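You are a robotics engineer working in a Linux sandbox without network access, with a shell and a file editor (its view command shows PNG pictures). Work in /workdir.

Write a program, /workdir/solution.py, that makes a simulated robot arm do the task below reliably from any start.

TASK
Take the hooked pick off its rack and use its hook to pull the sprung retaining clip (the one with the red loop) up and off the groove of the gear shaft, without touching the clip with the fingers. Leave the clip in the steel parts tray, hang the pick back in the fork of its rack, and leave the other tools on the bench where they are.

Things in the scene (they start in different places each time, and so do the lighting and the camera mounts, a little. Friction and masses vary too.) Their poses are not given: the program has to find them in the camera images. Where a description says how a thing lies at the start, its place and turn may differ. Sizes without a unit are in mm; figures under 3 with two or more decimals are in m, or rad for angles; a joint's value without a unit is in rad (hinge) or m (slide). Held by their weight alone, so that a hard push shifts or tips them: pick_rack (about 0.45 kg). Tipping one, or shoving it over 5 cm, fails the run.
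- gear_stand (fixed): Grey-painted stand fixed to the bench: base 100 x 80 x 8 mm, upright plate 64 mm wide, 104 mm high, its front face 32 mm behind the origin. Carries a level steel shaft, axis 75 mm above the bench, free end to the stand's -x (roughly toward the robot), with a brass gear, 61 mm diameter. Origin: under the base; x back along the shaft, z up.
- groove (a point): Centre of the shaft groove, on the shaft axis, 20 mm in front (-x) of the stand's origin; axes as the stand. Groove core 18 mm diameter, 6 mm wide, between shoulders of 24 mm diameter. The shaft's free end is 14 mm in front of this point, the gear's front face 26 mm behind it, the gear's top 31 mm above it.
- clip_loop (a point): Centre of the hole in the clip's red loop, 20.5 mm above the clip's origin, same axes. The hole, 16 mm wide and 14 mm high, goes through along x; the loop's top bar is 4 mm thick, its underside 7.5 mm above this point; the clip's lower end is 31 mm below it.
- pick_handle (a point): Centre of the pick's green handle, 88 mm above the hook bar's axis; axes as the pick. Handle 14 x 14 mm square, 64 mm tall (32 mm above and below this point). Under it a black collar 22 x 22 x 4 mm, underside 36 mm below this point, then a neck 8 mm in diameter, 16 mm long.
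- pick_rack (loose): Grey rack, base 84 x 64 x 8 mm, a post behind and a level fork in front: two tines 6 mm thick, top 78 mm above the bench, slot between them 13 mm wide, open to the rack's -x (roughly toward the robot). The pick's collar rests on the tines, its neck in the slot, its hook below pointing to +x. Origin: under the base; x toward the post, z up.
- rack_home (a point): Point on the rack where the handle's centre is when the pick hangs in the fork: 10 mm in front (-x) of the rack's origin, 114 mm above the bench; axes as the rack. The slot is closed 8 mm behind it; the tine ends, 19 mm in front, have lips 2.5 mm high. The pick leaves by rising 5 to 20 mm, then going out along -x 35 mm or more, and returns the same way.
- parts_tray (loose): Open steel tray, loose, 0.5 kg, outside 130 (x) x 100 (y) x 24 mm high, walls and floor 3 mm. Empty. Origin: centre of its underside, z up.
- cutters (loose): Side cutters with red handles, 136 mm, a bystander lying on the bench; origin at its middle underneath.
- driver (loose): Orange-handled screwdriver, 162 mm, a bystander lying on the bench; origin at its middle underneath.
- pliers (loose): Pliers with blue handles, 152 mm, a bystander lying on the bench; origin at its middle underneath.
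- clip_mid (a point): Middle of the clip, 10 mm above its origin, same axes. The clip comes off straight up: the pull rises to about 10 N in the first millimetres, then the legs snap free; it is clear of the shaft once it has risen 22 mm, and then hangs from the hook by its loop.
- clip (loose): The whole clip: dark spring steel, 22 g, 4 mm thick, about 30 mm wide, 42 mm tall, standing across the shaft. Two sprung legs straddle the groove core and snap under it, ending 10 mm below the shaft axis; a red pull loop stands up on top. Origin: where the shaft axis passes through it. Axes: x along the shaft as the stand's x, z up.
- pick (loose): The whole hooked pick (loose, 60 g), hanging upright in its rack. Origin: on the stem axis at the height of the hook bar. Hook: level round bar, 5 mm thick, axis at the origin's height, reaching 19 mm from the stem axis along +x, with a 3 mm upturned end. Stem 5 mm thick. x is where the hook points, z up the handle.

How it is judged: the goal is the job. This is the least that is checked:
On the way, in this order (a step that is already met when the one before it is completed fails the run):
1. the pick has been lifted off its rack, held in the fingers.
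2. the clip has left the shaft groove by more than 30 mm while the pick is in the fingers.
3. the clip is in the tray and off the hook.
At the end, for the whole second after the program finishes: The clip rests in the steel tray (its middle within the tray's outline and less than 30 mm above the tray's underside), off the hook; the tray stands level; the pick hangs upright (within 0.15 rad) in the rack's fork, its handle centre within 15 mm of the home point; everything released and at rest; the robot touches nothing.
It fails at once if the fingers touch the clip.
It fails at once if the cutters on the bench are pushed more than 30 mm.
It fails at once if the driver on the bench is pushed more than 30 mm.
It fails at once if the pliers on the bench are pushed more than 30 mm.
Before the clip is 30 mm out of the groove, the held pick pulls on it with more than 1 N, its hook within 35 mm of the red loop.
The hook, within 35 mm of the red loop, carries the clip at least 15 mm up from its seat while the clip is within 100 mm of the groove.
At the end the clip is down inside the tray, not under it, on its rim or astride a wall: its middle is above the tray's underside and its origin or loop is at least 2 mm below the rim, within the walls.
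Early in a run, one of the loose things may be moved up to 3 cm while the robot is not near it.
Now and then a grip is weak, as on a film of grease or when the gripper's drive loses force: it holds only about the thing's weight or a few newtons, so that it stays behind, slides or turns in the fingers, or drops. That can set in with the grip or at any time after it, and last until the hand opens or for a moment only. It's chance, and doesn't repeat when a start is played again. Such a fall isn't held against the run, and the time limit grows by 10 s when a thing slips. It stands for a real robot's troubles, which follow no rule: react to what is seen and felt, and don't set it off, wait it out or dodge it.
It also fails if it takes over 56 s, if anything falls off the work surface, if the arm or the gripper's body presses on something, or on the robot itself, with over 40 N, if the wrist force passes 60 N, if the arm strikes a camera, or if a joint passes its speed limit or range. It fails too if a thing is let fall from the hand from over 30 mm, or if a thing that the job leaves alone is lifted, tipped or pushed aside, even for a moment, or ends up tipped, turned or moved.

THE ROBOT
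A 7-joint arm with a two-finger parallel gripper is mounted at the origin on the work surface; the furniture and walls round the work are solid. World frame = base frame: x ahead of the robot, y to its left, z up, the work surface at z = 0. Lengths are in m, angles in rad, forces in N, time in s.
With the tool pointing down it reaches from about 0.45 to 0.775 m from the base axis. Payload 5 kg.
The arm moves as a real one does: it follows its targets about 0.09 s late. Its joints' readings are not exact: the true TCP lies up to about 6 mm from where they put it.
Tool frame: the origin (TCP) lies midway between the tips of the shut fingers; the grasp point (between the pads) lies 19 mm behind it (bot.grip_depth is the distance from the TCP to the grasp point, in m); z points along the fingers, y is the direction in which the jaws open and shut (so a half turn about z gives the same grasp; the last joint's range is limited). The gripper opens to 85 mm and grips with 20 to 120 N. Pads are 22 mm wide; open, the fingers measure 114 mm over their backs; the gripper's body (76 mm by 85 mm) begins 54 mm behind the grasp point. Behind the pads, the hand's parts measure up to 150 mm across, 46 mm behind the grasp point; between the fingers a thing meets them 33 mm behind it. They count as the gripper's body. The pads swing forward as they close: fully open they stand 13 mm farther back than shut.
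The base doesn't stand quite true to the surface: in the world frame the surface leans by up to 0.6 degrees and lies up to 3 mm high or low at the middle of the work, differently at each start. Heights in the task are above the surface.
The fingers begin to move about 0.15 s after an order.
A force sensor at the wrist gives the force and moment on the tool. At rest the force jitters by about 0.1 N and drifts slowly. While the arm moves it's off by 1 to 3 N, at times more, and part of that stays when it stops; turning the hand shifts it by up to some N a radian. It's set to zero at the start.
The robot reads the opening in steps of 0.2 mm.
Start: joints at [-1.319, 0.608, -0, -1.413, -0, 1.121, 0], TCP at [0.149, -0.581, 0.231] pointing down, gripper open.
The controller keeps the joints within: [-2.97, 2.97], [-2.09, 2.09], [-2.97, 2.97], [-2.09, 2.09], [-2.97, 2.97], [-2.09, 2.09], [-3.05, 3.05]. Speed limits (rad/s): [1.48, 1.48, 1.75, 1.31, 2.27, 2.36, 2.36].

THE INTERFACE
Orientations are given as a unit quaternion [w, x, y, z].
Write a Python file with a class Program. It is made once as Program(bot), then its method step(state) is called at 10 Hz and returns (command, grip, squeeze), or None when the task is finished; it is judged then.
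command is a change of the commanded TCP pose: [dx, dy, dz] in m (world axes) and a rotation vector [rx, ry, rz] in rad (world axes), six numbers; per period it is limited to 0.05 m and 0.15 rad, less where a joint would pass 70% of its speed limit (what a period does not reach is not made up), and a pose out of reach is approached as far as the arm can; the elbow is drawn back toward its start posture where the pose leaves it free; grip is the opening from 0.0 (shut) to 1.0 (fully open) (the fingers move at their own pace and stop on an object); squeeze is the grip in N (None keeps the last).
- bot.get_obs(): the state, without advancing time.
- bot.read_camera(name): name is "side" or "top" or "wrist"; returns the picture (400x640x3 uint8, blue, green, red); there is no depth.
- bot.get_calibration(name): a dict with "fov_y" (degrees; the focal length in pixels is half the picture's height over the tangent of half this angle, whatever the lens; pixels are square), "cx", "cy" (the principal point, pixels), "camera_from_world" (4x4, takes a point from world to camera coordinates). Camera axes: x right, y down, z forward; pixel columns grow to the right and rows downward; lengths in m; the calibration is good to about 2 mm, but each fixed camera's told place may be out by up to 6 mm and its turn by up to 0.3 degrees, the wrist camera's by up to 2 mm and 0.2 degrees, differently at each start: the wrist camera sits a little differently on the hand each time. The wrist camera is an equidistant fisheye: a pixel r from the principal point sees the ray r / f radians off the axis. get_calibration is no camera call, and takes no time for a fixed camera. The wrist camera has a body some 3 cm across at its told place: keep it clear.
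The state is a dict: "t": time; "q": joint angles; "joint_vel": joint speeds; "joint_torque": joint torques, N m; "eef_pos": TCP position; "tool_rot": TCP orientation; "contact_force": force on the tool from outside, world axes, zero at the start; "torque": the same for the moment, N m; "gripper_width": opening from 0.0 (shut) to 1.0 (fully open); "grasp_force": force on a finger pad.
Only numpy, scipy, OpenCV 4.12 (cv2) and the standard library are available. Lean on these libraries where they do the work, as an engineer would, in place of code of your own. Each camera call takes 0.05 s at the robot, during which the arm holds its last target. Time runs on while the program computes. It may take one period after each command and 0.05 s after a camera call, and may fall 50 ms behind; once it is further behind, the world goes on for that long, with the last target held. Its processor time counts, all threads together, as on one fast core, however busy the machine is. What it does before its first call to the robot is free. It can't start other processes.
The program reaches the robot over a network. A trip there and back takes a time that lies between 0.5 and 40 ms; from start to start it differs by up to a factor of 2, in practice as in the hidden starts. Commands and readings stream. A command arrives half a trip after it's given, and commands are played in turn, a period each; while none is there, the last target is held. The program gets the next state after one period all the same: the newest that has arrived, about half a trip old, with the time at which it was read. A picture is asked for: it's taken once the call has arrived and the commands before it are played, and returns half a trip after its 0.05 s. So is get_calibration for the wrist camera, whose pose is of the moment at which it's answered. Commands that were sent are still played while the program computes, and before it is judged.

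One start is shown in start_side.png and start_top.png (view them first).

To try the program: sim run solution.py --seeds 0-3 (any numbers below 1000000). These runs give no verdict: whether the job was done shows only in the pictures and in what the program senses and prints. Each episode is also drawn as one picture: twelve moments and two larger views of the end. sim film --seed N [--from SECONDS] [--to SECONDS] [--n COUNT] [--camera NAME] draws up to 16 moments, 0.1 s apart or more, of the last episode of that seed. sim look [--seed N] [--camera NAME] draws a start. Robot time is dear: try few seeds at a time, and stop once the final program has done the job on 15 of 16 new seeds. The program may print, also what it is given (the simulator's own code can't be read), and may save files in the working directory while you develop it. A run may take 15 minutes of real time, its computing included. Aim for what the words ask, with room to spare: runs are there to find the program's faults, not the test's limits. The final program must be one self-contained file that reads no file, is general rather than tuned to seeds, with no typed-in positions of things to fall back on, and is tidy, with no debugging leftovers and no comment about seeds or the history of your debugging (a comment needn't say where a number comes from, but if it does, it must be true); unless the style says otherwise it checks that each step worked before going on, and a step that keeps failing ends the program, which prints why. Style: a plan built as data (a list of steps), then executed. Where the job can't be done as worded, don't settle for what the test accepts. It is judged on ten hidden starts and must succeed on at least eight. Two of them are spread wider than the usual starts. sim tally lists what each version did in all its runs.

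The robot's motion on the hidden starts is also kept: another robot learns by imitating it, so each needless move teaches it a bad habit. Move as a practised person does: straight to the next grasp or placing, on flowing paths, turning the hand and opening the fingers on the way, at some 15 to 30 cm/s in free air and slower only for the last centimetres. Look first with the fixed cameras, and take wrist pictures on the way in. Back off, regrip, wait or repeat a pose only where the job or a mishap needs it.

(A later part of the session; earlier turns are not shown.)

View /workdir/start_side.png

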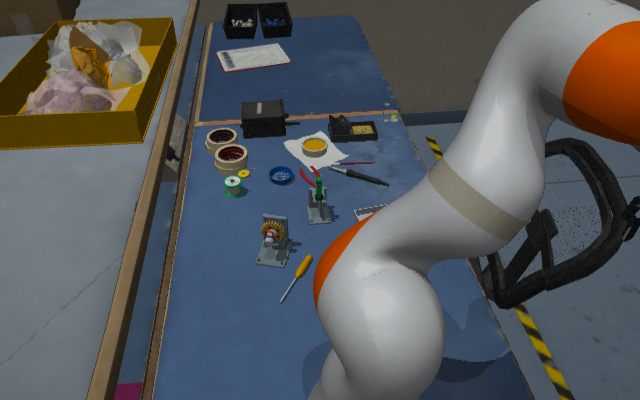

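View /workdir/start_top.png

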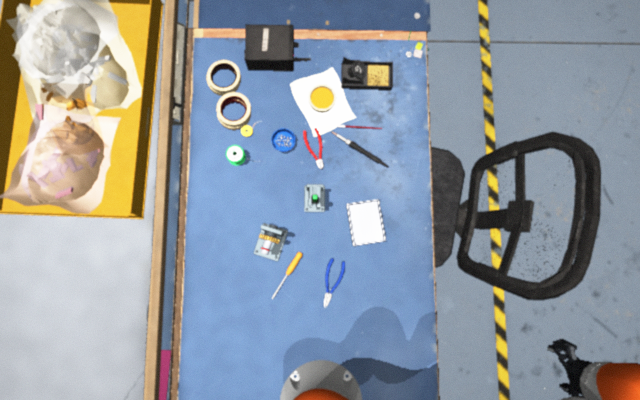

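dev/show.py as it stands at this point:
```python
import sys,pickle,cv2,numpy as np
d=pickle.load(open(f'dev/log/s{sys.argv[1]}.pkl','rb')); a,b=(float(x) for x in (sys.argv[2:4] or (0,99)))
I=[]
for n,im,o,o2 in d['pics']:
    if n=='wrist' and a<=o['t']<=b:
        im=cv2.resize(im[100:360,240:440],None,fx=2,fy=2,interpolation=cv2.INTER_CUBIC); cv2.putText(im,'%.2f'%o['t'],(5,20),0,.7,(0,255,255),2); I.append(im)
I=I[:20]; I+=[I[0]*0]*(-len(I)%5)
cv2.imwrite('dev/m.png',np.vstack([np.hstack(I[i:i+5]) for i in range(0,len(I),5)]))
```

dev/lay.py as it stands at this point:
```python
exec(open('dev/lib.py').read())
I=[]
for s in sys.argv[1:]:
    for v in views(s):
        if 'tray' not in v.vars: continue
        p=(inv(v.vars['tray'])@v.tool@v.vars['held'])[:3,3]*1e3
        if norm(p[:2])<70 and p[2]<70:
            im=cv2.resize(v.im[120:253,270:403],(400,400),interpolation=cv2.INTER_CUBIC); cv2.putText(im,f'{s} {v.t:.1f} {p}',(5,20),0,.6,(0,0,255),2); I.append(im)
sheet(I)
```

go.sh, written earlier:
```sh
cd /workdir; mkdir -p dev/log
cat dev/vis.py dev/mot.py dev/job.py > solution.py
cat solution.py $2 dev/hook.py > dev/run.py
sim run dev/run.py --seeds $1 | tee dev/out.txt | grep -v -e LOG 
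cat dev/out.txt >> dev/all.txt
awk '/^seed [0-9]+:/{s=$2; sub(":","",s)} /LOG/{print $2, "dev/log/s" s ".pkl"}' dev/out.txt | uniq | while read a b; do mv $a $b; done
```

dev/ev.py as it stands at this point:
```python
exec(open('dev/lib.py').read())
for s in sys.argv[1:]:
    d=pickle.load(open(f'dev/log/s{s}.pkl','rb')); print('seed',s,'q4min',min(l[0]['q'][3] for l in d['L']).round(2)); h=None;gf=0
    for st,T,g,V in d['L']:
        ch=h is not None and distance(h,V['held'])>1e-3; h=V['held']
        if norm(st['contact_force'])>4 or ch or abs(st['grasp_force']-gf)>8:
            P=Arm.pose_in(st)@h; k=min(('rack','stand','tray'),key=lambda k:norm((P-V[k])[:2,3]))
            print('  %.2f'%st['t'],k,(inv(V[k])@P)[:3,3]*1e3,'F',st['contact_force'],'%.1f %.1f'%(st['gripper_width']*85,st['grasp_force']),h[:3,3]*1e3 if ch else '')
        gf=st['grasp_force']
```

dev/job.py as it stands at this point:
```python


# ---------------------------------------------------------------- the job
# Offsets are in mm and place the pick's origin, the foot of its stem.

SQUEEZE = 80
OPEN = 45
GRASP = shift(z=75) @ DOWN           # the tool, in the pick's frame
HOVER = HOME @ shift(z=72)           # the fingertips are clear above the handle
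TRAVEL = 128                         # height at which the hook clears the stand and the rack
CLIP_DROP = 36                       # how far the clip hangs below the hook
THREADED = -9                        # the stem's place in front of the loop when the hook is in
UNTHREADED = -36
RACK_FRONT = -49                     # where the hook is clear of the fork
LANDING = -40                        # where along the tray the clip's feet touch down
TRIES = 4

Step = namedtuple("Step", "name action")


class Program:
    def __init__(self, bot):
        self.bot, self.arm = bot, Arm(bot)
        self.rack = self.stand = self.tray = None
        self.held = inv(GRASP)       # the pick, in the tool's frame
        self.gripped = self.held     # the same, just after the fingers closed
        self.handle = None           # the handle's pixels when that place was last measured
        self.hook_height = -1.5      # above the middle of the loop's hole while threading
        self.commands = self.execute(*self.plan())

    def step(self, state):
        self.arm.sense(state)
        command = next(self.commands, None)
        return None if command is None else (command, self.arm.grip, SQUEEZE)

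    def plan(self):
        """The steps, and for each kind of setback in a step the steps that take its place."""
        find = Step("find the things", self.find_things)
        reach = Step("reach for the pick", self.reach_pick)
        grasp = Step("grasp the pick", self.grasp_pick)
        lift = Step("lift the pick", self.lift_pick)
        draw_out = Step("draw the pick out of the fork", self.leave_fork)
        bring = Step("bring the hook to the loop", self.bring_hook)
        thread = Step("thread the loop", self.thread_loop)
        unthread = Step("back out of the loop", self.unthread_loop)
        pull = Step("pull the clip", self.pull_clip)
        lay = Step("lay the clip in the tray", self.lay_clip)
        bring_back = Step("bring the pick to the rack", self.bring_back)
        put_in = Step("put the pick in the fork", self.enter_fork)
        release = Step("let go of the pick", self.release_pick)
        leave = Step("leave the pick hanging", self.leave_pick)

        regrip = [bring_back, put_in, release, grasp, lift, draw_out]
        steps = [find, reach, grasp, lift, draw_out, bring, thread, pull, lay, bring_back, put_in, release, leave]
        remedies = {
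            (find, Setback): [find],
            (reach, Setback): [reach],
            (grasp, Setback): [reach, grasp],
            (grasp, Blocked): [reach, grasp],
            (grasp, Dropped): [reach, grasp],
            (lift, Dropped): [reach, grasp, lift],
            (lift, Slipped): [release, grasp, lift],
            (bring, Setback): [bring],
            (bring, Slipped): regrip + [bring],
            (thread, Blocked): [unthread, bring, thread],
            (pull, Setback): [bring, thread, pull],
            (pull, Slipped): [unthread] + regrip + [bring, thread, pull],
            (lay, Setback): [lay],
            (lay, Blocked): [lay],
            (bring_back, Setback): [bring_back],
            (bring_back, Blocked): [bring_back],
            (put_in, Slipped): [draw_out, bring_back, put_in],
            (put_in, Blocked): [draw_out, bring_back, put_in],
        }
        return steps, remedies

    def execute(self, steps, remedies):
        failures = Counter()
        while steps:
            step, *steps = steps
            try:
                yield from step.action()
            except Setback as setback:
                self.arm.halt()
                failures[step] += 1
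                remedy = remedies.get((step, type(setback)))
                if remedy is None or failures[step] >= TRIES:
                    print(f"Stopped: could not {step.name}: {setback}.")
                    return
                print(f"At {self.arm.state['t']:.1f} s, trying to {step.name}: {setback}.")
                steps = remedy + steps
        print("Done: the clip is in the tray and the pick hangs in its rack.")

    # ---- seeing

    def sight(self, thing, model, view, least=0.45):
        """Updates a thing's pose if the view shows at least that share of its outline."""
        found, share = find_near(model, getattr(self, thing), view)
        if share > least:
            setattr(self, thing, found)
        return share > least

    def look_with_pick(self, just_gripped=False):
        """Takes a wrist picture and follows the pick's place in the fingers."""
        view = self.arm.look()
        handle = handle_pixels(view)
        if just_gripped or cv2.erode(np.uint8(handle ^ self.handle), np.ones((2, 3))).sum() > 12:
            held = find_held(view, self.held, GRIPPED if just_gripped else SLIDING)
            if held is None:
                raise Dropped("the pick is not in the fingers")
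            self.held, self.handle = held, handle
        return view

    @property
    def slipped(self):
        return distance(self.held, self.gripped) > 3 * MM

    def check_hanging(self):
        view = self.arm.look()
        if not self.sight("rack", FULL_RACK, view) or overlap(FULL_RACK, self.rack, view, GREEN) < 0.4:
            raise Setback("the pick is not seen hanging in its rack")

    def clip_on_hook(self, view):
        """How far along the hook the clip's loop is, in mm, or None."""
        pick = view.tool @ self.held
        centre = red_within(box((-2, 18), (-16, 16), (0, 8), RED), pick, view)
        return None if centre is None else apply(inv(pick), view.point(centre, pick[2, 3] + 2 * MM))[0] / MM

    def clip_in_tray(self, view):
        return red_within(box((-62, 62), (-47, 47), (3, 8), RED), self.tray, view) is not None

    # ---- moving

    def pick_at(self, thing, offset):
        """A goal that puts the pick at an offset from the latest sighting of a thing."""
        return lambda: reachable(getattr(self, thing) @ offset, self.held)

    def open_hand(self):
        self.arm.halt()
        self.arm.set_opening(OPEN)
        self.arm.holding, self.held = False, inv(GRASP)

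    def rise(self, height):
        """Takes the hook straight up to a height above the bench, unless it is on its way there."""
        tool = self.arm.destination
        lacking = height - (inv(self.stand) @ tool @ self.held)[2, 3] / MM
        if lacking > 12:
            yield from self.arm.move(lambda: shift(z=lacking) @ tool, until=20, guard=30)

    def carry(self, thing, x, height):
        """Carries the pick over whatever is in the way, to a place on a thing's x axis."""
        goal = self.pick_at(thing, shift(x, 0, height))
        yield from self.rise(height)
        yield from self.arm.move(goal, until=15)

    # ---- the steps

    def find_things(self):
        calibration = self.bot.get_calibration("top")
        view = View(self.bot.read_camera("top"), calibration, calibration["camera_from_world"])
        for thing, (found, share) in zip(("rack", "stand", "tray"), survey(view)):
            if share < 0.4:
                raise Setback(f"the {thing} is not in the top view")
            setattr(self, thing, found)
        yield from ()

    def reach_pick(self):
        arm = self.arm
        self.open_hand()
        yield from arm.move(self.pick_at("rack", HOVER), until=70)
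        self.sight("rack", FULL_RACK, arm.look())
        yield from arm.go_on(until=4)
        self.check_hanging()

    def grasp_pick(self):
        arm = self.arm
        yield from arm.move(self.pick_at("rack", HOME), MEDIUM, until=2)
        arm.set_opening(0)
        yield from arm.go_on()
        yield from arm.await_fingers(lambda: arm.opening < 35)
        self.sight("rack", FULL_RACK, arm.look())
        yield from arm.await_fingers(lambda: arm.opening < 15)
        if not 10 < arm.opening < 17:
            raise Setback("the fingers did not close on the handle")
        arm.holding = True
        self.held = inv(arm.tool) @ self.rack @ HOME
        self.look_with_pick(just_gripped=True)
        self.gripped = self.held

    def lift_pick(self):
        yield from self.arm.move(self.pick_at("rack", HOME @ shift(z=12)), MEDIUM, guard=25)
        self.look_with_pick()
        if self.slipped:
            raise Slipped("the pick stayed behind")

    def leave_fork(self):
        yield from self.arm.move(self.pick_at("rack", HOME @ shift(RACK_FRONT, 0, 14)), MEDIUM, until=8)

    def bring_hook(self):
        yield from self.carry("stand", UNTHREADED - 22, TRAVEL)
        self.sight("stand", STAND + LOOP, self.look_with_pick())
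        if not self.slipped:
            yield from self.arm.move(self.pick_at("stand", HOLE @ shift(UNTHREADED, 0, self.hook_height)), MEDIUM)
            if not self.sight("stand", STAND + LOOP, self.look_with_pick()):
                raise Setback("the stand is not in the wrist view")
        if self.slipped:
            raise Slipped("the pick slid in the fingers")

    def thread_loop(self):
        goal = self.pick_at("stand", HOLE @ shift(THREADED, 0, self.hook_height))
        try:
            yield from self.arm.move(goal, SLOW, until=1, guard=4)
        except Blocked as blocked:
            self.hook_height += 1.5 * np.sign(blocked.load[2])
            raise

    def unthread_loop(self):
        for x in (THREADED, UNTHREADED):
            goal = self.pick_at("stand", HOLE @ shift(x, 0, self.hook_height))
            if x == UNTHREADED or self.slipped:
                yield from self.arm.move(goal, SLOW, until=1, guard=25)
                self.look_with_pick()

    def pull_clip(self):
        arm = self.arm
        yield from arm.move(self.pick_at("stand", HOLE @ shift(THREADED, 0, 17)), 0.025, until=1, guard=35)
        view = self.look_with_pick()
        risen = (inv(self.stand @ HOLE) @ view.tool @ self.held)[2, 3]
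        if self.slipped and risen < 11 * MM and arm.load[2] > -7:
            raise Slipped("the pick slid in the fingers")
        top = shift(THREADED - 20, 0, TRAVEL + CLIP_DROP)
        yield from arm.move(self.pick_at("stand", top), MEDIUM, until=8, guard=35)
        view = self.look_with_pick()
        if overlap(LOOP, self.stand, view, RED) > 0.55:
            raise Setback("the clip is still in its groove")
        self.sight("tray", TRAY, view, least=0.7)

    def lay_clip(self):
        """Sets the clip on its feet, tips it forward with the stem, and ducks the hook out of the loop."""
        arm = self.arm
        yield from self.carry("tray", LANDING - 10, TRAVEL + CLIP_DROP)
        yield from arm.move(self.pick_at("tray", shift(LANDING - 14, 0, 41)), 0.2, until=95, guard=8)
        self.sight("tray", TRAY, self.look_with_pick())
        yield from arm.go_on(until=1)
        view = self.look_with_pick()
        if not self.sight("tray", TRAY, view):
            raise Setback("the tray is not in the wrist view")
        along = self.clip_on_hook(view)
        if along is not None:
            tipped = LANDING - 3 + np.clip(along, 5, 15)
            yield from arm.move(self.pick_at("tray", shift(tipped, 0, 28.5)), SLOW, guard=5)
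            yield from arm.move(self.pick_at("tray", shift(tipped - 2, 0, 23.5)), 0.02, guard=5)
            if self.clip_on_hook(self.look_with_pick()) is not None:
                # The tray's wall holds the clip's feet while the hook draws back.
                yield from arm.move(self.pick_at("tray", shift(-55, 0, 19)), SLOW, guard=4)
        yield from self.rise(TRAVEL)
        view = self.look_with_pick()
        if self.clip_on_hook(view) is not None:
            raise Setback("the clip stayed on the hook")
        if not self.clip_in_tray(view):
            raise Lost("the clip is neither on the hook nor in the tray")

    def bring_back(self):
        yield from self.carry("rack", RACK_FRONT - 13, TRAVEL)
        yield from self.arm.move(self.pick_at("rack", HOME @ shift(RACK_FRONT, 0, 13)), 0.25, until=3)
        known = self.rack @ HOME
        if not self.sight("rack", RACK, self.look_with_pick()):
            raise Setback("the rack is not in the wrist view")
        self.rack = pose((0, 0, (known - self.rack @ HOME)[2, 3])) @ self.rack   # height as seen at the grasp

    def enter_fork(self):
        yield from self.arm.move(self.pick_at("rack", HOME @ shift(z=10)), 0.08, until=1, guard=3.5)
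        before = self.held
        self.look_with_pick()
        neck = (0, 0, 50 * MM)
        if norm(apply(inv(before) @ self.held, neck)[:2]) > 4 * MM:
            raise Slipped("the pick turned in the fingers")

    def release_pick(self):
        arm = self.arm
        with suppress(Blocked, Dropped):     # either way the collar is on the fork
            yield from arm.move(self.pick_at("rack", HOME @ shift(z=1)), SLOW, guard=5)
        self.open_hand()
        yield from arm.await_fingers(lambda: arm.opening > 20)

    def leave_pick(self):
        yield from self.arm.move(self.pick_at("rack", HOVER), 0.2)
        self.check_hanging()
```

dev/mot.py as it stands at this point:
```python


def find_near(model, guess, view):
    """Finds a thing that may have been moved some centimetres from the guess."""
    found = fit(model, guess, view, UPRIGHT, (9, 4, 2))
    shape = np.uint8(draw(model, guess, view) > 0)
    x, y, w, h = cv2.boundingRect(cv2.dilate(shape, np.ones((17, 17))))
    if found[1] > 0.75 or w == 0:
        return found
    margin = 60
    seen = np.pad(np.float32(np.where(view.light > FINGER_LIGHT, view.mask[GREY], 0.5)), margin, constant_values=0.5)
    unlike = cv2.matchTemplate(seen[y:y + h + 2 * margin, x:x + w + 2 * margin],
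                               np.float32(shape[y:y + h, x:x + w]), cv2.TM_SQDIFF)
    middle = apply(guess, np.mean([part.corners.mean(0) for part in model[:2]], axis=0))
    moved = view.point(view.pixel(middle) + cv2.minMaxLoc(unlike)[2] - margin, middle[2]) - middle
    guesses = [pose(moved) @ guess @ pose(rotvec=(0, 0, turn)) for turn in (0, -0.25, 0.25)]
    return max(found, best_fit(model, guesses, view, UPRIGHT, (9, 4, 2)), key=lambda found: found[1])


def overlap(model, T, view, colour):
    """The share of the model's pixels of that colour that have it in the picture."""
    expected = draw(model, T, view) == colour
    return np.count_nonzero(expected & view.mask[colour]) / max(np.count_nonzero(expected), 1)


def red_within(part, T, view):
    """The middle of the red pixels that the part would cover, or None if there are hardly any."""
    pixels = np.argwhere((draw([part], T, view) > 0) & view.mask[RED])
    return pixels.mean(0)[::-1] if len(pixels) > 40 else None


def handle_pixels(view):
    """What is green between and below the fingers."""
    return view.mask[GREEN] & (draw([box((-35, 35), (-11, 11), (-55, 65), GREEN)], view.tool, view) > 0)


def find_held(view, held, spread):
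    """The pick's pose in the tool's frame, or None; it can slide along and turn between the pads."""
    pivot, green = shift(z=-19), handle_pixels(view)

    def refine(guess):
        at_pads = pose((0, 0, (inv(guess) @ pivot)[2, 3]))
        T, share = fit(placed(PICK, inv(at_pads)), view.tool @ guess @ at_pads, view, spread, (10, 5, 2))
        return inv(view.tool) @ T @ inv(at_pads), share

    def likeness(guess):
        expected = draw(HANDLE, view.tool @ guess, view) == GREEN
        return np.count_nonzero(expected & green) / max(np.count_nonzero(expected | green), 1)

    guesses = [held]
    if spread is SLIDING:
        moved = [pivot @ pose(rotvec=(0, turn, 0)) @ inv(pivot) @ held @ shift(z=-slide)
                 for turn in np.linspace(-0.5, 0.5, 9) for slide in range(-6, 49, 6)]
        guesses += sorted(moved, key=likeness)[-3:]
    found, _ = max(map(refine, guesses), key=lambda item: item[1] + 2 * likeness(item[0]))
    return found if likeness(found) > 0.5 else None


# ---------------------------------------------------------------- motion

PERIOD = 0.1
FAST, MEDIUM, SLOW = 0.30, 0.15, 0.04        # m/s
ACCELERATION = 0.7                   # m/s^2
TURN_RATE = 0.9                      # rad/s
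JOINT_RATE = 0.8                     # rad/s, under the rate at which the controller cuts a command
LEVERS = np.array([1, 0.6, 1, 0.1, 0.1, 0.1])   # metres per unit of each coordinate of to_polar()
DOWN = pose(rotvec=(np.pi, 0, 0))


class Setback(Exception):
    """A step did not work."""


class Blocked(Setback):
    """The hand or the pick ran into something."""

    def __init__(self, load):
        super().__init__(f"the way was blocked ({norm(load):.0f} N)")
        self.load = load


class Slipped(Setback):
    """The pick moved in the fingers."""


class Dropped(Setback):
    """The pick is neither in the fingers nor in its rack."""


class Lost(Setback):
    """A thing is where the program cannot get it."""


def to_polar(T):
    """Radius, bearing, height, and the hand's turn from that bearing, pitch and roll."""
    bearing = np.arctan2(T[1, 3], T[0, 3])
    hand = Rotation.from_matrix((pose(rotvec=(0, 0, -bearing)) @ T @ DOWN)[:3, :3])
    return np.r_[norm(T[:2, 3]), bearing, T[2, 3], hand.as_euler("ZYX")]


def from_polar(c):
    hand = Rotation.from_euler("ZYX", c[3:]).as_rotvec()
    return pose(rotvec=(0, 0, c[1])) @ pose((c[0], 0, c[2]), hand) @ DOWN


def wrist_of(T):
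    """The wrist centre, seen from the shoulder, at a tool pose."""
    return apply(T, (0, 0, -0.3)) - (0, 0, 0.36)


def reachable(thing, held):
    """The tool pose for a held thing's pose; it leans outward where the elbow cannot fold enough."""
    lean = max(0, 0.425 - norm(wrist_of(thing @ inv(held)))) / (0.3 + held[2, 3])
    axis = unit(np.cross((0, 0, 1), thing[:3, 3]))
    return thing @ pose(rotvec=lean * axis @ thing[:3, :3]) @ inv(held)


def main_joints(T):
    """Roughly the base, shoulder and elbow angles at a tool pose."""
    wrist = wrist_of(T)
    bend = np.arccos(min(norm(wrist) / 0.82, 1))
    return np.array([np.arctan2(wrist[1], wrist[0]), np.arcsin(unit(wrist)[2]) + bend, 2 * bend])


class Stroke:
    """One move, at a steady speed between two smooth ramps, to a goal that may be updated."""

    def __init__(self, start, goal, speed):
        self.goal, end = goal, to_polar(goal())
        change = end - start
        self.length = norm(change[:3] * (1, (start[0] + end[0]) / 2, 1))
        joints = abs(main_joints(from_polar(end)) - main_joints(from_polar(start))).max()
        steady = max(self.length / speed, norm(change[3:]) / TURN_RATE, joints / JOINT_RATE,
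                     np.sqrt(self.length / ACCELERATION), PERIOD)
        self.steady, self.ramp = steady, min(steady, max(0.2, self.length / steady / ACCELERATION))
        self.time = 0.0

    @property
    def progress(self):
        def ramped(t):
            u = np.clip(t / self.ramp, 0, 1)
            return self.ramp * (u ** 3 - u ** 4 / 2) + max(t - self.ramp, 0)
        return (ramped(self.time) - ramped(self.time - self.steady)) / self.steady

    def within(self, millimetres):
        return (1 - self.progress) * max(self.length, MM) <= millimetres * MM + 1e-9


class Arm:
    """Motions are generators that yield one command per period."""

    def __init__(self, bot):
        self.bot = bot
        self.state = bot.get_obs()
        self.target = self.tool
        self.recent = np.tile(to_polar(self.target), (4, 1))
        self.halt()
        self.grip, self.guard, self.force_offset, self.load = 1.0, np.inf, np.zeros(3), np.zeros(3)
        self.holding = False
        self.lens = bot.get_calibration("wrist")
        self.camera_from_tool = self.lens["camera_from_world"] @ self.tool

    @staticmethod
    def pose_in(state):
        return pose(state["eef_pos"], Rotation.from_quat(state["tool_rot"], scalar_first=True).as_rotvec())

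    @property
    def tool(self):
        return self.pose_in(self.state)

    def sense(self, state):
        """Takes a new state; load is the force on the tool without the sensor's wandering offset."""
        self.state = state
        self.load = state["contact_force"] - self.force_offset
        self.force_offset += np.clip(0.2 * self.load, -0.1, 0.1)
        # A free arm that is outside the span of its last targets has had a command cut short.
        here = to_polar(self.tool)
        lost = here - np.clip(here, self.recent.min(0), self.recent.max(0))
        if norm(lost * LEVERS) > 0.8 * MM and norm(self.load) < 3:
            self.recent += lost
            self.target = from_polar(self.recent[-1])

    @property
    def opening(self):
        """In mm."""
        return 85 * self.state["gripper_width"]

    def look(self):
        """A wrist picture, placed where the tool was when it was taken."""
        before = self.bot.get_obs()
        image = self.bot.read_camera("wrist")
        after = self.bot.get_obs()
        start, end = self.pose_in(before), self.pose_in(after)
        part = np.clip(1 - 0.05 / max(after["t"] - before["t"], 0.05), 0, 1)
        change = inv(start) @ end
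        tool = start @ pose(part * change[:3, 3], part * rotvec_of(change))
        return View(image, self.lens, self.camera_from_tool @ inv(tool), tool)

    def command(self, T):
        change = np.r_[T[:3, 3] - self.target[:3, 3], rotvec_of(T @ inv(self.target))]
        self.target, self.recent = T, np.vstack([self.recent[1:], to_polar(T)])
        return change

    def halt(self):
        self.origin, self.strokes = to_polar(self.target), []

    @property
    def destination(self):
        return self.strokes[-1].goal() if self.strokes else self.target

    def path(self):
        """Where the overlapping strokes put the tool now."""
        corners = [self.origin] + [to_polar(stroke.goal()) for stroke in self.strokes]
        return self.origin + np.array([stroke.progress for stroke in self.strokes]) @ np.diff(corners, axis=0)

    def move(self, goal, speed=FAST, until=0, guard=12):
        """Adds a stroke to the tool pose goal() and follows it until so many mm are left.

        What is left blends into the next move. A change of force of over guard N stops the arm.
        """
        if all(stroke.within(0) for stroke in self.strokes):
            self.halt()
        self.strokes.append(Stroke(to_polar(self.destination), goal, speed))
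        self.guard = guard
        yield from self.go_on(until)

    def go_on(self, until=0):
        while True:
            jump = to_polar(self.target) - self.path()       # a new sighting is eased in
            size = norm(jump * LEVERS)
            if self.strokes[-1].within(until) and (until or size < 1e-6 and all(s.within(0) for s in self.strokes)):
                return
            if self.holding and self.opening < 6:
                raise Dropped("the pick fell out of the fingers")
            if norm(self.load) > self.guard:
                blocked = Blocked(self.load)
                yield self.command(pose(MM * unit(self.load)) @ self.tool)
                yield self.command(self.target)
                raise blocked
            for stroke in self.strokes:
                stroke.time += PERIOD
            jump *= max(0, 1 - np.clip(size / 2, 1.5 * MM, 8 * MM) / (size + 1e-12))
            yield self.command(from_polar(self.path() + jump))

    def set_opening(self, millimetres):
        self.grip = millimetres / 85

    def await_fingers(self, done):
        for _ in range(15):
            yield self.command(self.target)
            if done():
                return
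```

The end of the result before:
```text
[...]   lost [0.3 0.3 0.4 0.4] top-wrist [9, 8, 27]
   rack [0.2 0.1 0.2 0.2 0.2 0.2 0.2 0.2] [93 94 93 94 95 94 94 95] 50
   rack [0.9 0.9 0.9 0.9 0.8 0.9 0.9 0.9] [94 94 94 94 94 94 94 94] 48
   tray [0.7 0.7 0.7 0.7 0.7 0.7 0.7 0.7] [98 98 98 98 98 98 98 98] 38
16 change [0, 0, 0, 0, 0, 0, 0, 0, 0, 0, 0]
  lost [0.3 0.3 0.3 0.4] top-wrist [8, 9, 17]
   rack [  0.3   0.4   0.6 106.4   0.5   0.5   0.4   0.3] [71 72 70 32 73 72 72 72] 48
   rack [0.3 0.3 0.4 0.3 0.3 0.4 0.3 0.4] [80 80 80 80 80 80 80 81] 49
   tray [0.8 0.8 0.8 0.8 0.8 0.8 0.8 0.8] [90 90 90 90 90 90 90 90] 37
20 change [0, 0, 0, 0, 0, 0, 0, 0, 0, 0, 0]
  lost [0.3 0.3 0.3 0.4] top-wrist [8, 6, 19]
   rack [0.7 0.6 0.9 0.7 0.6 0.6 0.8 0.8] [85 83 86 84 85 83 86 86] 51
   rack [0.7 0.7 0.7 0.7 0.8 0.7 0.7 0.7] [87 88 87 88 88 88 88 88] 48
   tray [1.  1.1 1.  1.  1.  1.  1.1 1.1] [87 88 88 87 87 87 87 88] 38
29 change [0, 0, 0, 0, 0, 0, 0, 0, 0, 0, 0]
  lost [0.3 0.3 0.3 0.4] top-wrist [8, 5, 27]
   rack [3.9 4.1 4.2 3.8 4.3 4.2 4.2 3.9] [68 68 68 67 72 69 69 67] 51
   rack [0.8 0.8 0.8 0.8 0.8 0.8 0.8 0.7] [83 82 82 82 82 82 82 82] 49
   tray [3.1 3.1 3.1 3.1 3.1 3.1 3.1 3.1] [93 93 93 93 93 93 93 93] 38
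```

```bash
cd /workdir; cat > dev/fa.py <<'E'

class Program(Program):
    n=Counter()
    def once(s,k): s.n[k]+=1; return s.n[k]==1
    def lift_pick(s):
        if s.once('l'):
            s.arm.set_opening(14.6)
            for _ in range(3): yield s.arm.command(s.arm.target)
        yield from super().lift_pick()
    def pull_clip(s):
        first=s.once('p')
        for i,c in enumerate(super().pull_clip()):
            if first and i==2: s.arm.set_opening(13.9)
            if first and i==7: s.arm.set_opening(0)
            yield c
E
cat > dev/fb.py <<'E'

class Program(Program):
    n=Counter()
    def once(s,k): s.n[k]+=1; return s.n[k]==1
    def thread_loop(s):
        if s.once('t'): s.stand=shift(z=7)@s.stand
        yield from super().thread_loop()
    def clip_on_hook(s,v):
        a=super().clip_on_hook(v); print('along',a)
        return 15 if s.once('c') else a
    def enter_fork(s):
        if s.once('f'): s.rack=s.rack@shift(y=7)
        yield from super().enter_fork()
E
bash dev/go.sh 3 dev/fa.py | grep -v 'see '; bash dev/go.sh 4 dev/fb.py | grep -v 'see 1'; python3 dev/ev.py 3 4; python3 dev/show.py 3 4 19
python3 - <<'E'
exec(open('dev/lib.py').read())
V=views('gt')[3:]; P=V[0].vars['rack']@HOME
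print('pad centre x in pick frame',[round(apply(inv(P)@v.tool,(0,0,-.019))[0]*1e3) for v in V])
E
```

View /workdir/dev/m.png

```text
seed 3: ran (21.24 s, 0.32 s of it while the program computed)
  peaks (forces smoothed over 0.04 s; joint_speed as a share of its limit): {'wrist_N': 18.02, 'joint_speed': 0.35}
  printed:
       held [ 0.9 -0.2  0. ] [ 0.1 -0.5  0.3]
       held [  0.5  -0.1 -10.6] [ 0.  -0.3  0. ]
    At 5.2 s, trying to lift the pick: the pick stayed behind.
       held [ 0.8 -0.1  0. ] [-0.  -0.4  0.2]
       held [ -0.2  -0.  -13. ] [ 0.   0.1 -0. ]
    Done: the clip is in the tray and the pick hangs in its rack.
seed 3 drawn, picture: /workdir/pics/film_16_3.png
1 run
seed 4: ran (22.18 s, 0.25 s of it while the program computed)
  peaks (forces smoothed over 0.04 s; joint_speed as a share of its limit): {'wrist_N': 19.89, 'joint_speed': 0.38}
  printed:
       see 8 [ 590.5 -146.7  104.3] [ -0.1   1.  -23.7] 0.81
       see 8 [ 589.7 -149.6  105.4] [  0.    1.2 -23.9] 0.91
       see 8 [ 589.9 -149.3  105.3] [ -0.   1. -24.] 0.84
       held [ 0.6 -0.5 -0. ] [-0.1 -0.3  0.4]
    At 8.5 s, trying to thread the loop: the way was blocked (6 N).
    along 9.50013294312757
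    along None
    along None
       see 6 [ 589.3 -148.8  106.1] [ -0.1   0.3 -24. ] 0.98
       see 8 [ 600.5 -147.9  105.4] [ -0.8   0.6 -30. ] 0.61
    Done: the clip is in the tray and the pick hangs in its rack.
seed 4 drawn, picture: /workdir/pics/film_17_4.png
1 run
seed 3 q4min -1.94
  3.08 rack [ -3.5 -50.  102. ] F [-1.  -4.5  0.2] 45.1 0.0 
  4.49 rack [-9.1 -0.2 26. ] F [-1.4 -0.5  5.6] 12.9 77.8 [ 1.1 -0.  75.2]
  4.65 rack [-9.1 -0.2 26. ] F [-1.5 -0.4  5.4] 12.9 77.8 
  4.75 rack [-9.1 -0.2 26. ] F [-0.3 -0.3  0.1] 14.5 0.0 
  5.15 rack [-9.2 -0.1 25.8] F [-0.  -0.1  0.3] 14.7 0.0 [ 1.7  0.  85.8]
  5.47 rack [-11.3   0.   38. ] F [-0.4 -0.1 -1. ] 14.7 0.0 [ 0. -0. 75.]
  6.44 rack [-9.2 -0.1 26. ] F [-1.2 -0.   5.8] 12.9 77.8 
  10.38 stand [-29.    0.   99.3] F [-0.2 -0.1 -5.2] 13.9 4.4 
  10.68 stand [-29.1   0.  106.8] F [-0.2 -0.2 -4.2] 13.9 1.6 
  10.88 stand [-29.3   0.   98.3] F [ 0.1 -0.2 -9.2] 12.7 77.8 [ 0.7 -0.  88.2]
  11.11 stand [-29.8   0.2 101.2] F [  0.3  -0.1 -20.4] 12.7 77.9 
  18.98 rack [-10.7  -0.   40.4] F [-0.4 -0.1 -1. ] 12.7 81.6 [ 0. -0. 75.]
  19.18 rack [-10.6  -0.   40.2] F [-0.5 -0.4 -0.1] 17.3 0.0 
seed 4 q4min -1.63
  3.99 rack [-9.4 -0.5 26. ] F [0.3 0.2 3.7] 12.9 77.8 
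  8.33 stand [-36.5  -0.1  91.9] F [-5.1 -0.4 -2.8] 12.9 77.8 
  8.43 stand [-35.6  -0.1  92.1] F [-5.7 -1.7 -2.9] 12.9 77.9 
  11.43 stand [-29.2  -0.  100.2] F [ -0.1   0.  -10.9] 12.9 77.9 
  11.53 stand [-29.6  -0.1 102.3] F [  0.1  -0.2 -16.6] 12.9 77.9 
  11.62 stand [-29.6  -0.2 104.7] F [  0.6  -0.  -16.2] 12.9 78.0 
  11.72 stand [-29.5  -0.1 107.4] F [ 1.2  0.3 -8.1] 12.9 78.5 
  19.77 rack [-10.7   0.1  27.9] F [-3.6  0.5 19.6] 12.9 83.9 
  19.87 rack [-10.6   0.1  27.8] F [-3.8  0.3 19.7] 12.9 83.9 
  19.97 rack [-10.6   0.1  27.6] F [ 0.6  0.1 -0. ] 17.5 0.0 
pad centre x in pick frame [0, 0, 0, 0, 0, 0, 8, 0, 0, 0, 0]
```

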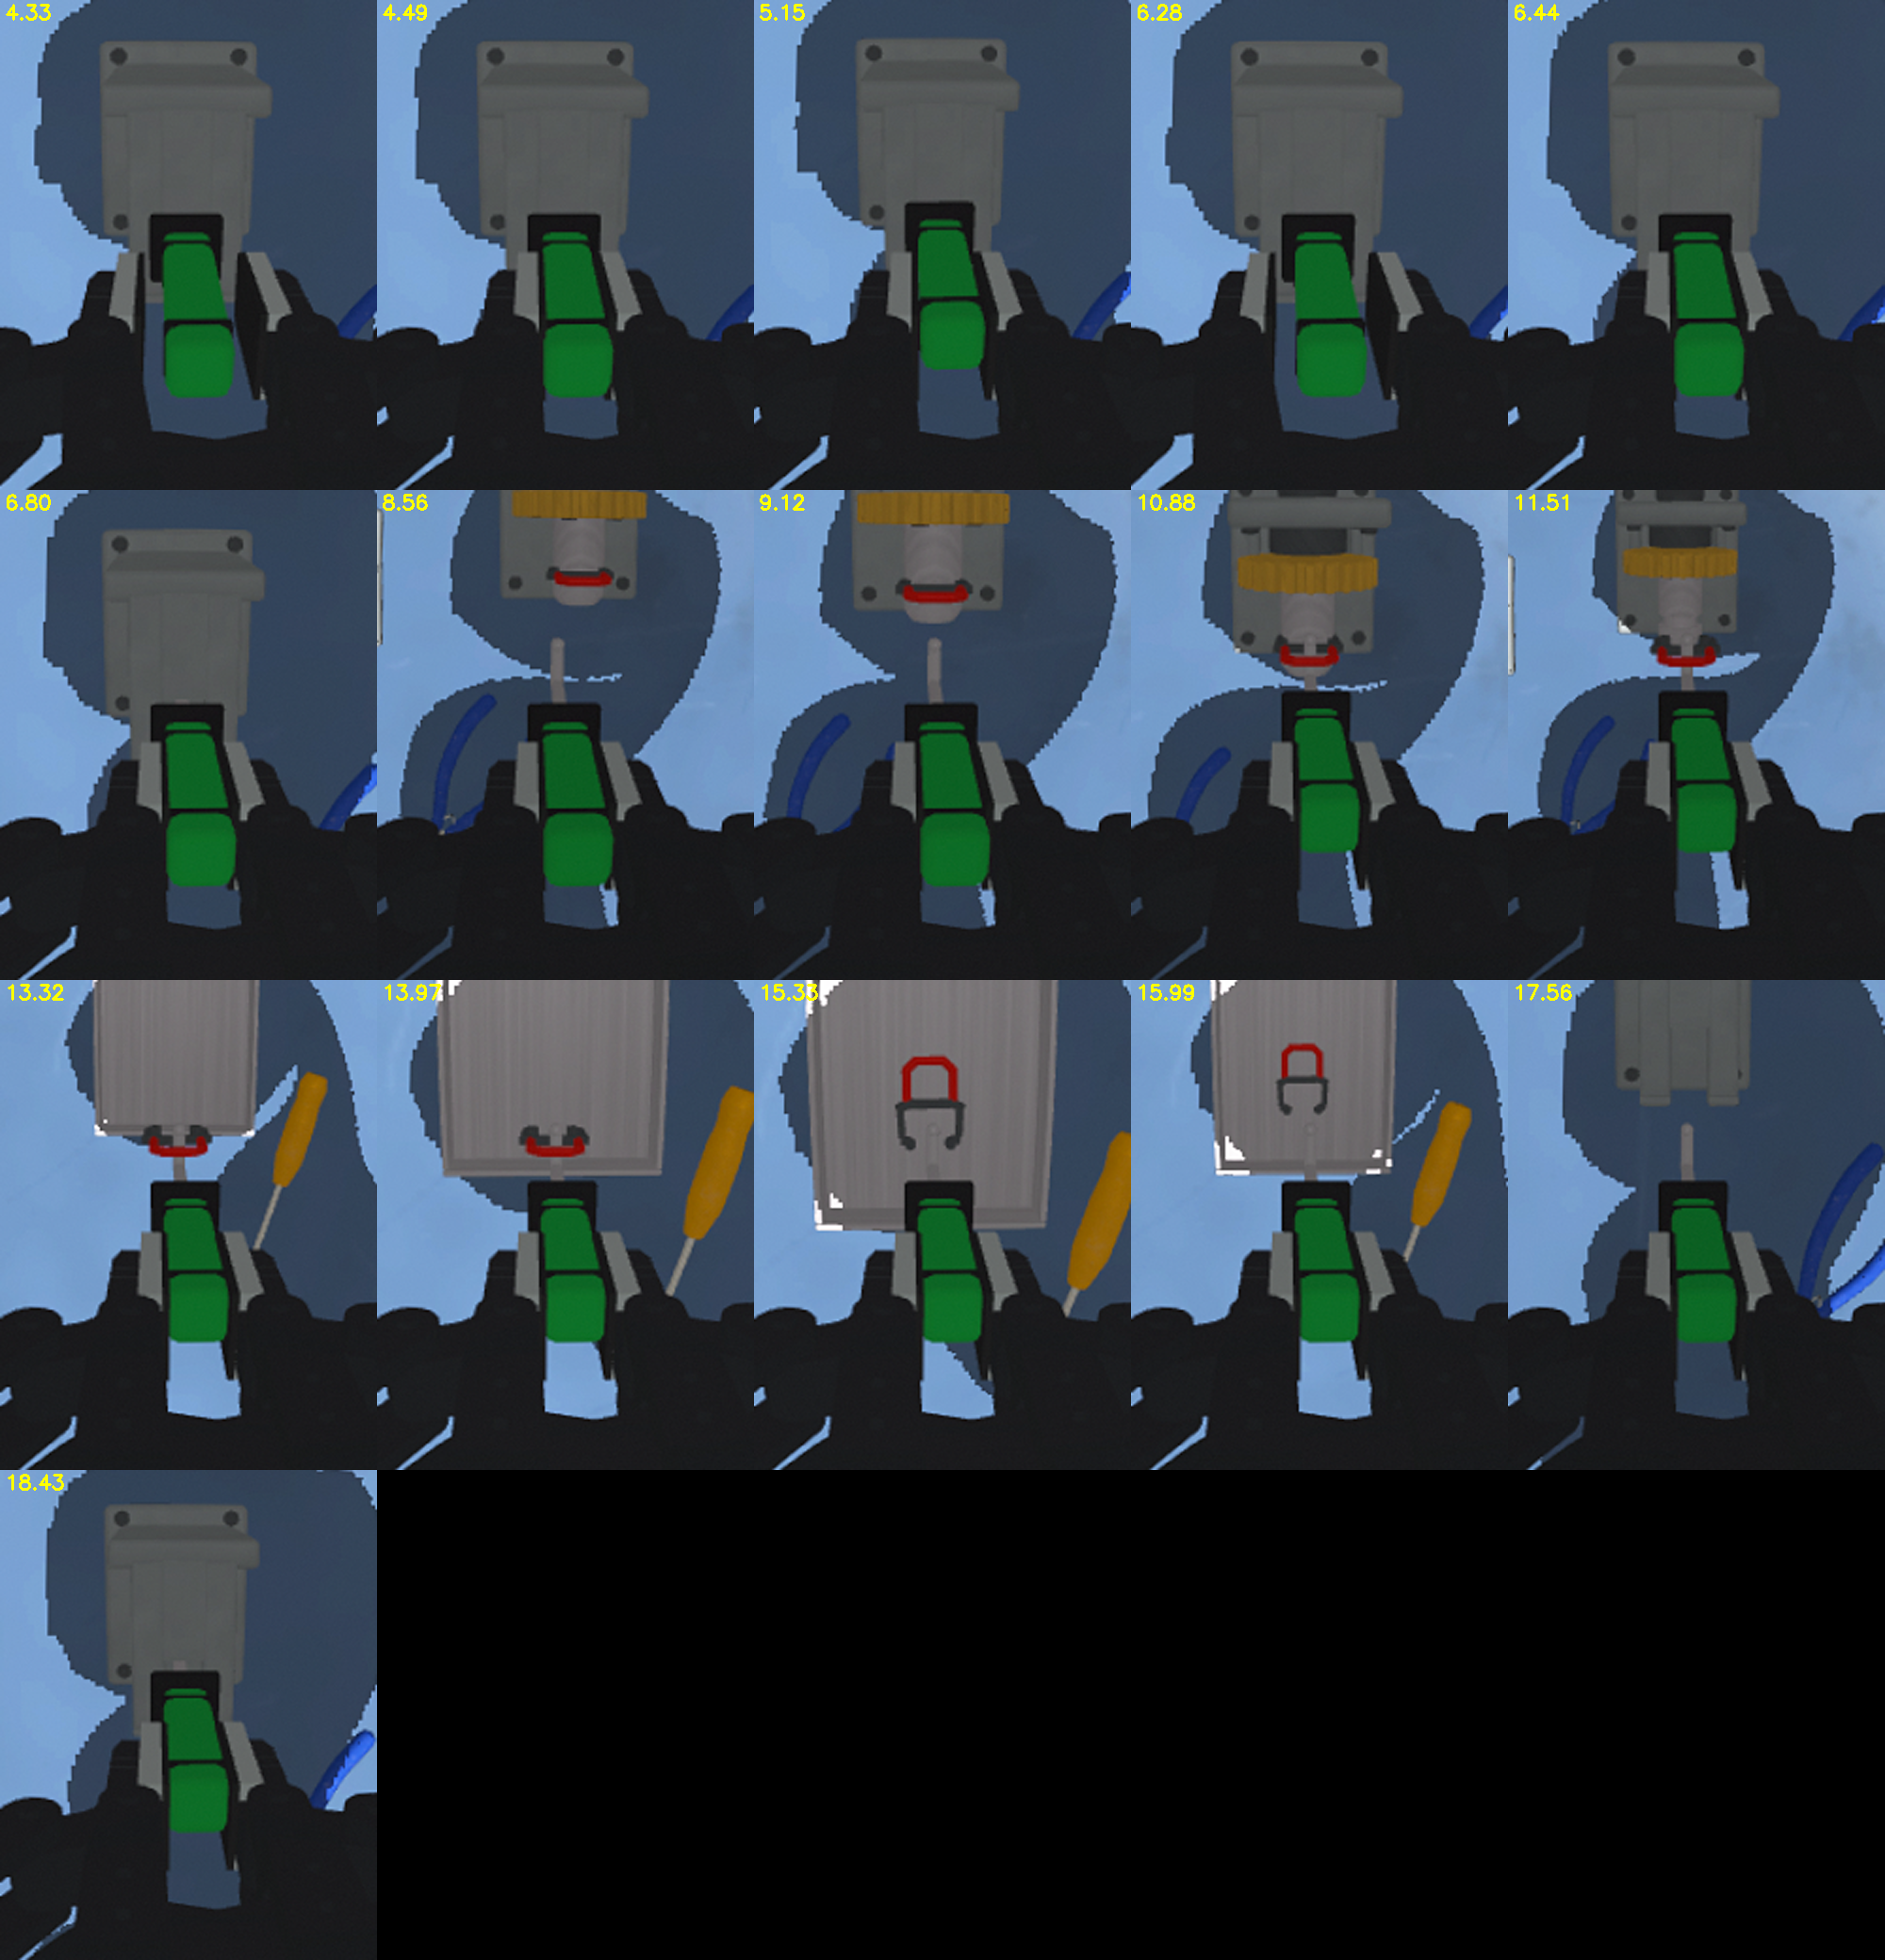

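```bash
cd /workdir; python3 - <<'E'
exec(open('dev/sub.py').read())
j=open('dev/job.py').read()
a=j.index('    def bring_hook'); b=j.index('    def thread_loop')
j=j[:a]+'''    def bring_hook(self):
        yield from self.carry("stand", UNTHREADED - 22, TRAVEL)
        self.sight("stand", STAND + LOOP, self.look_with_pick())
        if self.slipped:
            raise Slipped("the pick slid in the fingers")

    def line_up_hook(self):
        yield from self.arm.move(self.hook_level(UNTHREADED), MEDIUM)
        if not self.sight("stand", STAND + LOOP, self.look_with_pick()):
            raise Setback("the stand is not in the wrist view")

'''+j[b:]
a=j.index('    def unthread_loop'); b=j.index('    def pull_clip')
j=j[:a]+'''    def unthread_loop(self):
        for x in (THREADED, UNTHREADED):
            yield from self.arm.move(self.hook_level(x), SLOW, until=1, guard=25)
            self.look_with_pick()

    def lift_clear(self):
        tool = shift(z=35) @ self.arm.target
        yield from self.arm.move(lambda: tool, MEDIUM, until=5, guard=45)
        self.look_with_pick()

'''+j[b:]
a=j.index('        before = self.held'); b=j.index('    def release_pick')
j=j[:a]+'''        view = self.look_with_pick()
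        rack, share = find_near(RACK, self.rack, view)
        pick = inv((rack if share > 0.45 else self.rack) @ HOME) @ self.arm.target @ self.held
        if norm(apply(pick, (0, 0, 50 * MM))[:2]) > 4 * MM:
            raise Setback("its neck is not in the slot")

'''+j[b:]
a=j.index('        regrip = '); b=j.index('        return steps, remedies')
j=j[:a]+'''        take = [grasp, lift, draw_out]
        free_clip = [bring, line_up, thread, pull]
        hang = [bring_back, put_in, release]
        steps = [find, reach, *take, *free_clip, lay, *hang, leave]
        remedies = {
            find: {Setback: [find]},
            reach: {Setback: [reach]},
            grasp: dict.fromkeys((Setback, Blocked, Dropped), [reach, grasp]),
            lift: {Slipped: [release, grasp, lift], Dropped: [reach, grasp, lift]},
            bring: {Slipped: [*hang, *take, bring], Blocked: [clear, bring]},
            line_up: {Setback: [bring, line_up], Blocked: [clear, bring, line_up]},
            thread: {Blocked: [line_up, thread]},
            pull: {Setback: free_clip, Slipped: [unthread, *hang, *take, *free_clip]},
            lay: {Setback: [lay], Blocked: [clear, lay]},
            bring_back: {Setback: [bring_back], Blocked: [clear, bring_back]},
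            put_in: {**dict.fromkeys((Setback, Blocked), [draw_out, bring_back, put_in]), Dropped: []},
            leave: {Askew: [*take, *hang, leave]},
        }
'''+j[b:]
open('dev/job.py','w').write(j)
sub('dev/job.py',
("remedies.get((step, type(setback)))","remedies.get(step, {}).get(type(setback))"),
('''        thread = Step(''','''        line_up = Step("line the hook up with the loop", self.line_up_hook)
        thread = Step('''),
('''self.leave_pick)
''','''self.leave_pick)
        clear = Step("lift the pick clear", self.lift_clear)
'''),
('''        goal = self.pick_at("stand", HOLE @ shift(THREADED, 0, self.hook_height))
        try:
            yield from self.arm.move(goal,''','''        try:
            yield from self.arm.move(self.hook_level(THREADED),'''),
('''    def open_hand''','''    def hook_level(self, x):
        return self.pick_at("stand", HOLE @ shift(x, 0, self.hook_height))

    def open_hand'''),
('''    def check_hanging(self):
        view = self.arm.look()
        if not self.sight("rack", FULL_RACK, view) or overlap(FULL_RACK, self.rack, view, GREEN) < 0.4:
            raise Setback("the pick is not seen hanging in its rack")
''','''    def look_at_rack(self):
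        view = self.arm.look()
        if not self.sight("rack", FULL_RACK, view) or overlap(FULL_RACK, self.rack, view, GREEN) < 0.3:
            raise Setback("the pick is not seen hanging in its rack")
        return view
'''),
("        yield from arm.go_on(until=4)\n        self.check_hanging()","        yield from arm.go_on(until=4)\n        self.look_at_rack()"),
("        self.check_hanging()\n",'''        view = self.look_at_rack()
        if overlap(FULL_RACK, self.rack, view, GREEN) < 0.72:
            raise Askew("the pick is not properly in the fork")
'''))
sub('dev/mot.py',('class Lost','''class Askew(Setback):
    """The pick is on its rack but not at its place."""


class Lost'''))
exec(open('dev/lib.py').read())
for s in (2,3,4,5,14,16,20,29):
    v=views(s)[-1]; T,sh=find_near(FULL_RACK,v.vars['rack'],v); print(s,round(sh,2),round(overlap(FULL_RACK,T,v,GREEN),2))
E
cat > dev/fa.py <<'E'

class Program(Program):
    n=Counter()
    def once(s,k): s.n[k]+=1; return s.n[k]==1
    def pull_clip(s):
        first=s.once('p')
        for i,c in enumerate(super().pull_clip()):
            if first and i==2: s.arm.set_opening(13.88)
            yield c
    def pick_at(s,t,o):
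        if t=='tray' and 20<o[2,3]*1e3<30 and s.n['w']<2: s.n['w']+=1; o=shift(14)@o
        return super().pick_at(t,o)
    def enter_fork(s):
        s.n['f']+=1
        if s.n['f']==2: s.rack=s.rack@shift(y=7)
        yield from super().enter_fork()
E
bash dev/go.sh 4 dev/fa.py | grep -v 'see 1'; python3 dev/ev.py 4; python3 dev/lay.py 4
```

View /workdir/dev/m.png

```text
2 0.95 0.92
3 0.94 0.96
4 0.61 0.63
5 0.92 0.91
14 0.91 0.88
16 0.89 0.73
20 0.91 0.87
29 0.96 0.93
seed 4: ran (36.88 s, 0.29 s of it while the program computed)
  peaks (forces smoothed over 0.04 s; joint_speed as a share of its limit): {'wrist_N': 16.17, 'joint_speed': 0.38}
  printed:
       see 8 [ 590.5 -146.7  104.3] [ -0.1   1.  -23.7] 0.83
       see 8 [ 589.7 -149.6  105.3] [  0.1   1.2 -24. ] 0.92
       see 8 [ 589.9 -149.3  105.2] [ -0.   1. -24.] 0.84
       held [ 0.6 -0.5 -0. ] [-0.  -0.3  0.4]
       held [ -1.1   0.  -13.1] [0.1 0.7 0. ]
    At 9.3 s, trying to pull the clip: the pick slid in the fingers.
       see 6 [ 589.4 -148.6  106.2] [ -0.2   0.5 -24. ] 0.98
       see 6 [ 588.9 -148.4  105.4] [ -0.2   0.4 -24. ] 0.8
       see 8 [ 589.9 -148.7  105.2] [ -0.1   0.9 -24.1] 0.82
       held [ 0.5 -0.1 -0. ] [-0.  -0.2  0.5]
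    At 26.4 s, trying to lay the clip in the tray: the way was blocked (4 N).
       see 6 [ 589.  -148.6  105.4] [ -0.3  -0.3 -24. ] 0.89
       see 6 [ 599.5 -149.4  105.6] [  0.   -0.4 -29.9] 0.89
    At 31.5 s, trying to put the pick in the fork: its neck is not in the slot.
       see 6 [ 600.8 -150.2  104.5] [  0.1   0.1 -30. ] 0.93
       see 6 [ 600.6 -149.5  105.2] [ -0.1   0.1 -30. ] 0.77
       see 8 [ 600.8 -150.   105.1] [  0.2   0.6 -29.9] 0.92
    Done: the clip is in the tray and the pick hangs in its rack.
seed 4 drawn, picture: /workdir/pics/film_18_4.png
1 run
seed 4 q4min -1.64
  3.98 rack [-9.4 -0.5 26. ] F [0.3 0.4 3.9] 12.9 77.8 
  4.24 rack [-9.8 -0.3 30.7] F [ 0.7 -0.7 -2.1] 13.7 21.9 
  8.93 stand [-29.2  -0.1 101.7] F [ 1.   0.1 -5.1] 13.9 2.5 
  9.03 stand [-29.2  -0.1 104.2] F [ 1.   0.4 -5.6] 13.9 2.5 
  9.12 stand [-29.2  -0.1 106.7] F [ 1.2 -0.1 -5. ] 13.9 2.5 
  9.22 stand [-29.2  -0.1 109.1] F [ 1.6 -0.2 -4.8] 13.9 2.5 
  9.32 stand [-30.3  -0.   98.2] F [ 1.  -0.1 -4.6] 13.9 2.4 [-0.2  0.1 88.2]
  14.59 rack [-10.    0.1  40.3] F [ 0.4 -0.2 -0.6] 13.9 2.8 [ 0. -0. 75.]
  15.65 rack [-9.5 -0.1 26. ] F [0.2 0.2 3.9] 12.9 77.8 
  20.51 stand [-29.2  -0.1  99.1] F [  1.3   0.4 -13. ] 12.9 77.9 
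  20.61 stand [-29.5  -0.1 101.3] F [  1.2   0.2 -16.5] 12.9 77.9 
  20.71 stand [-29.5  -0.1 103.8] F [  0.8  -0.3 -13.2] 12.9 78.0 
  20.81 stand [-29.3  -0.1 106.5] F [ 0.4 -0.2 -4.8] 12.9 79.0 
  26.16 tray [-46.5   0.1  20.2] F [3.1 0.5 3. ] 12.9 79.9 
  34.71 rack [-10.5   0.1  27.1] F [ 0.3 -0.2  0.3] 17.5 0.0
```

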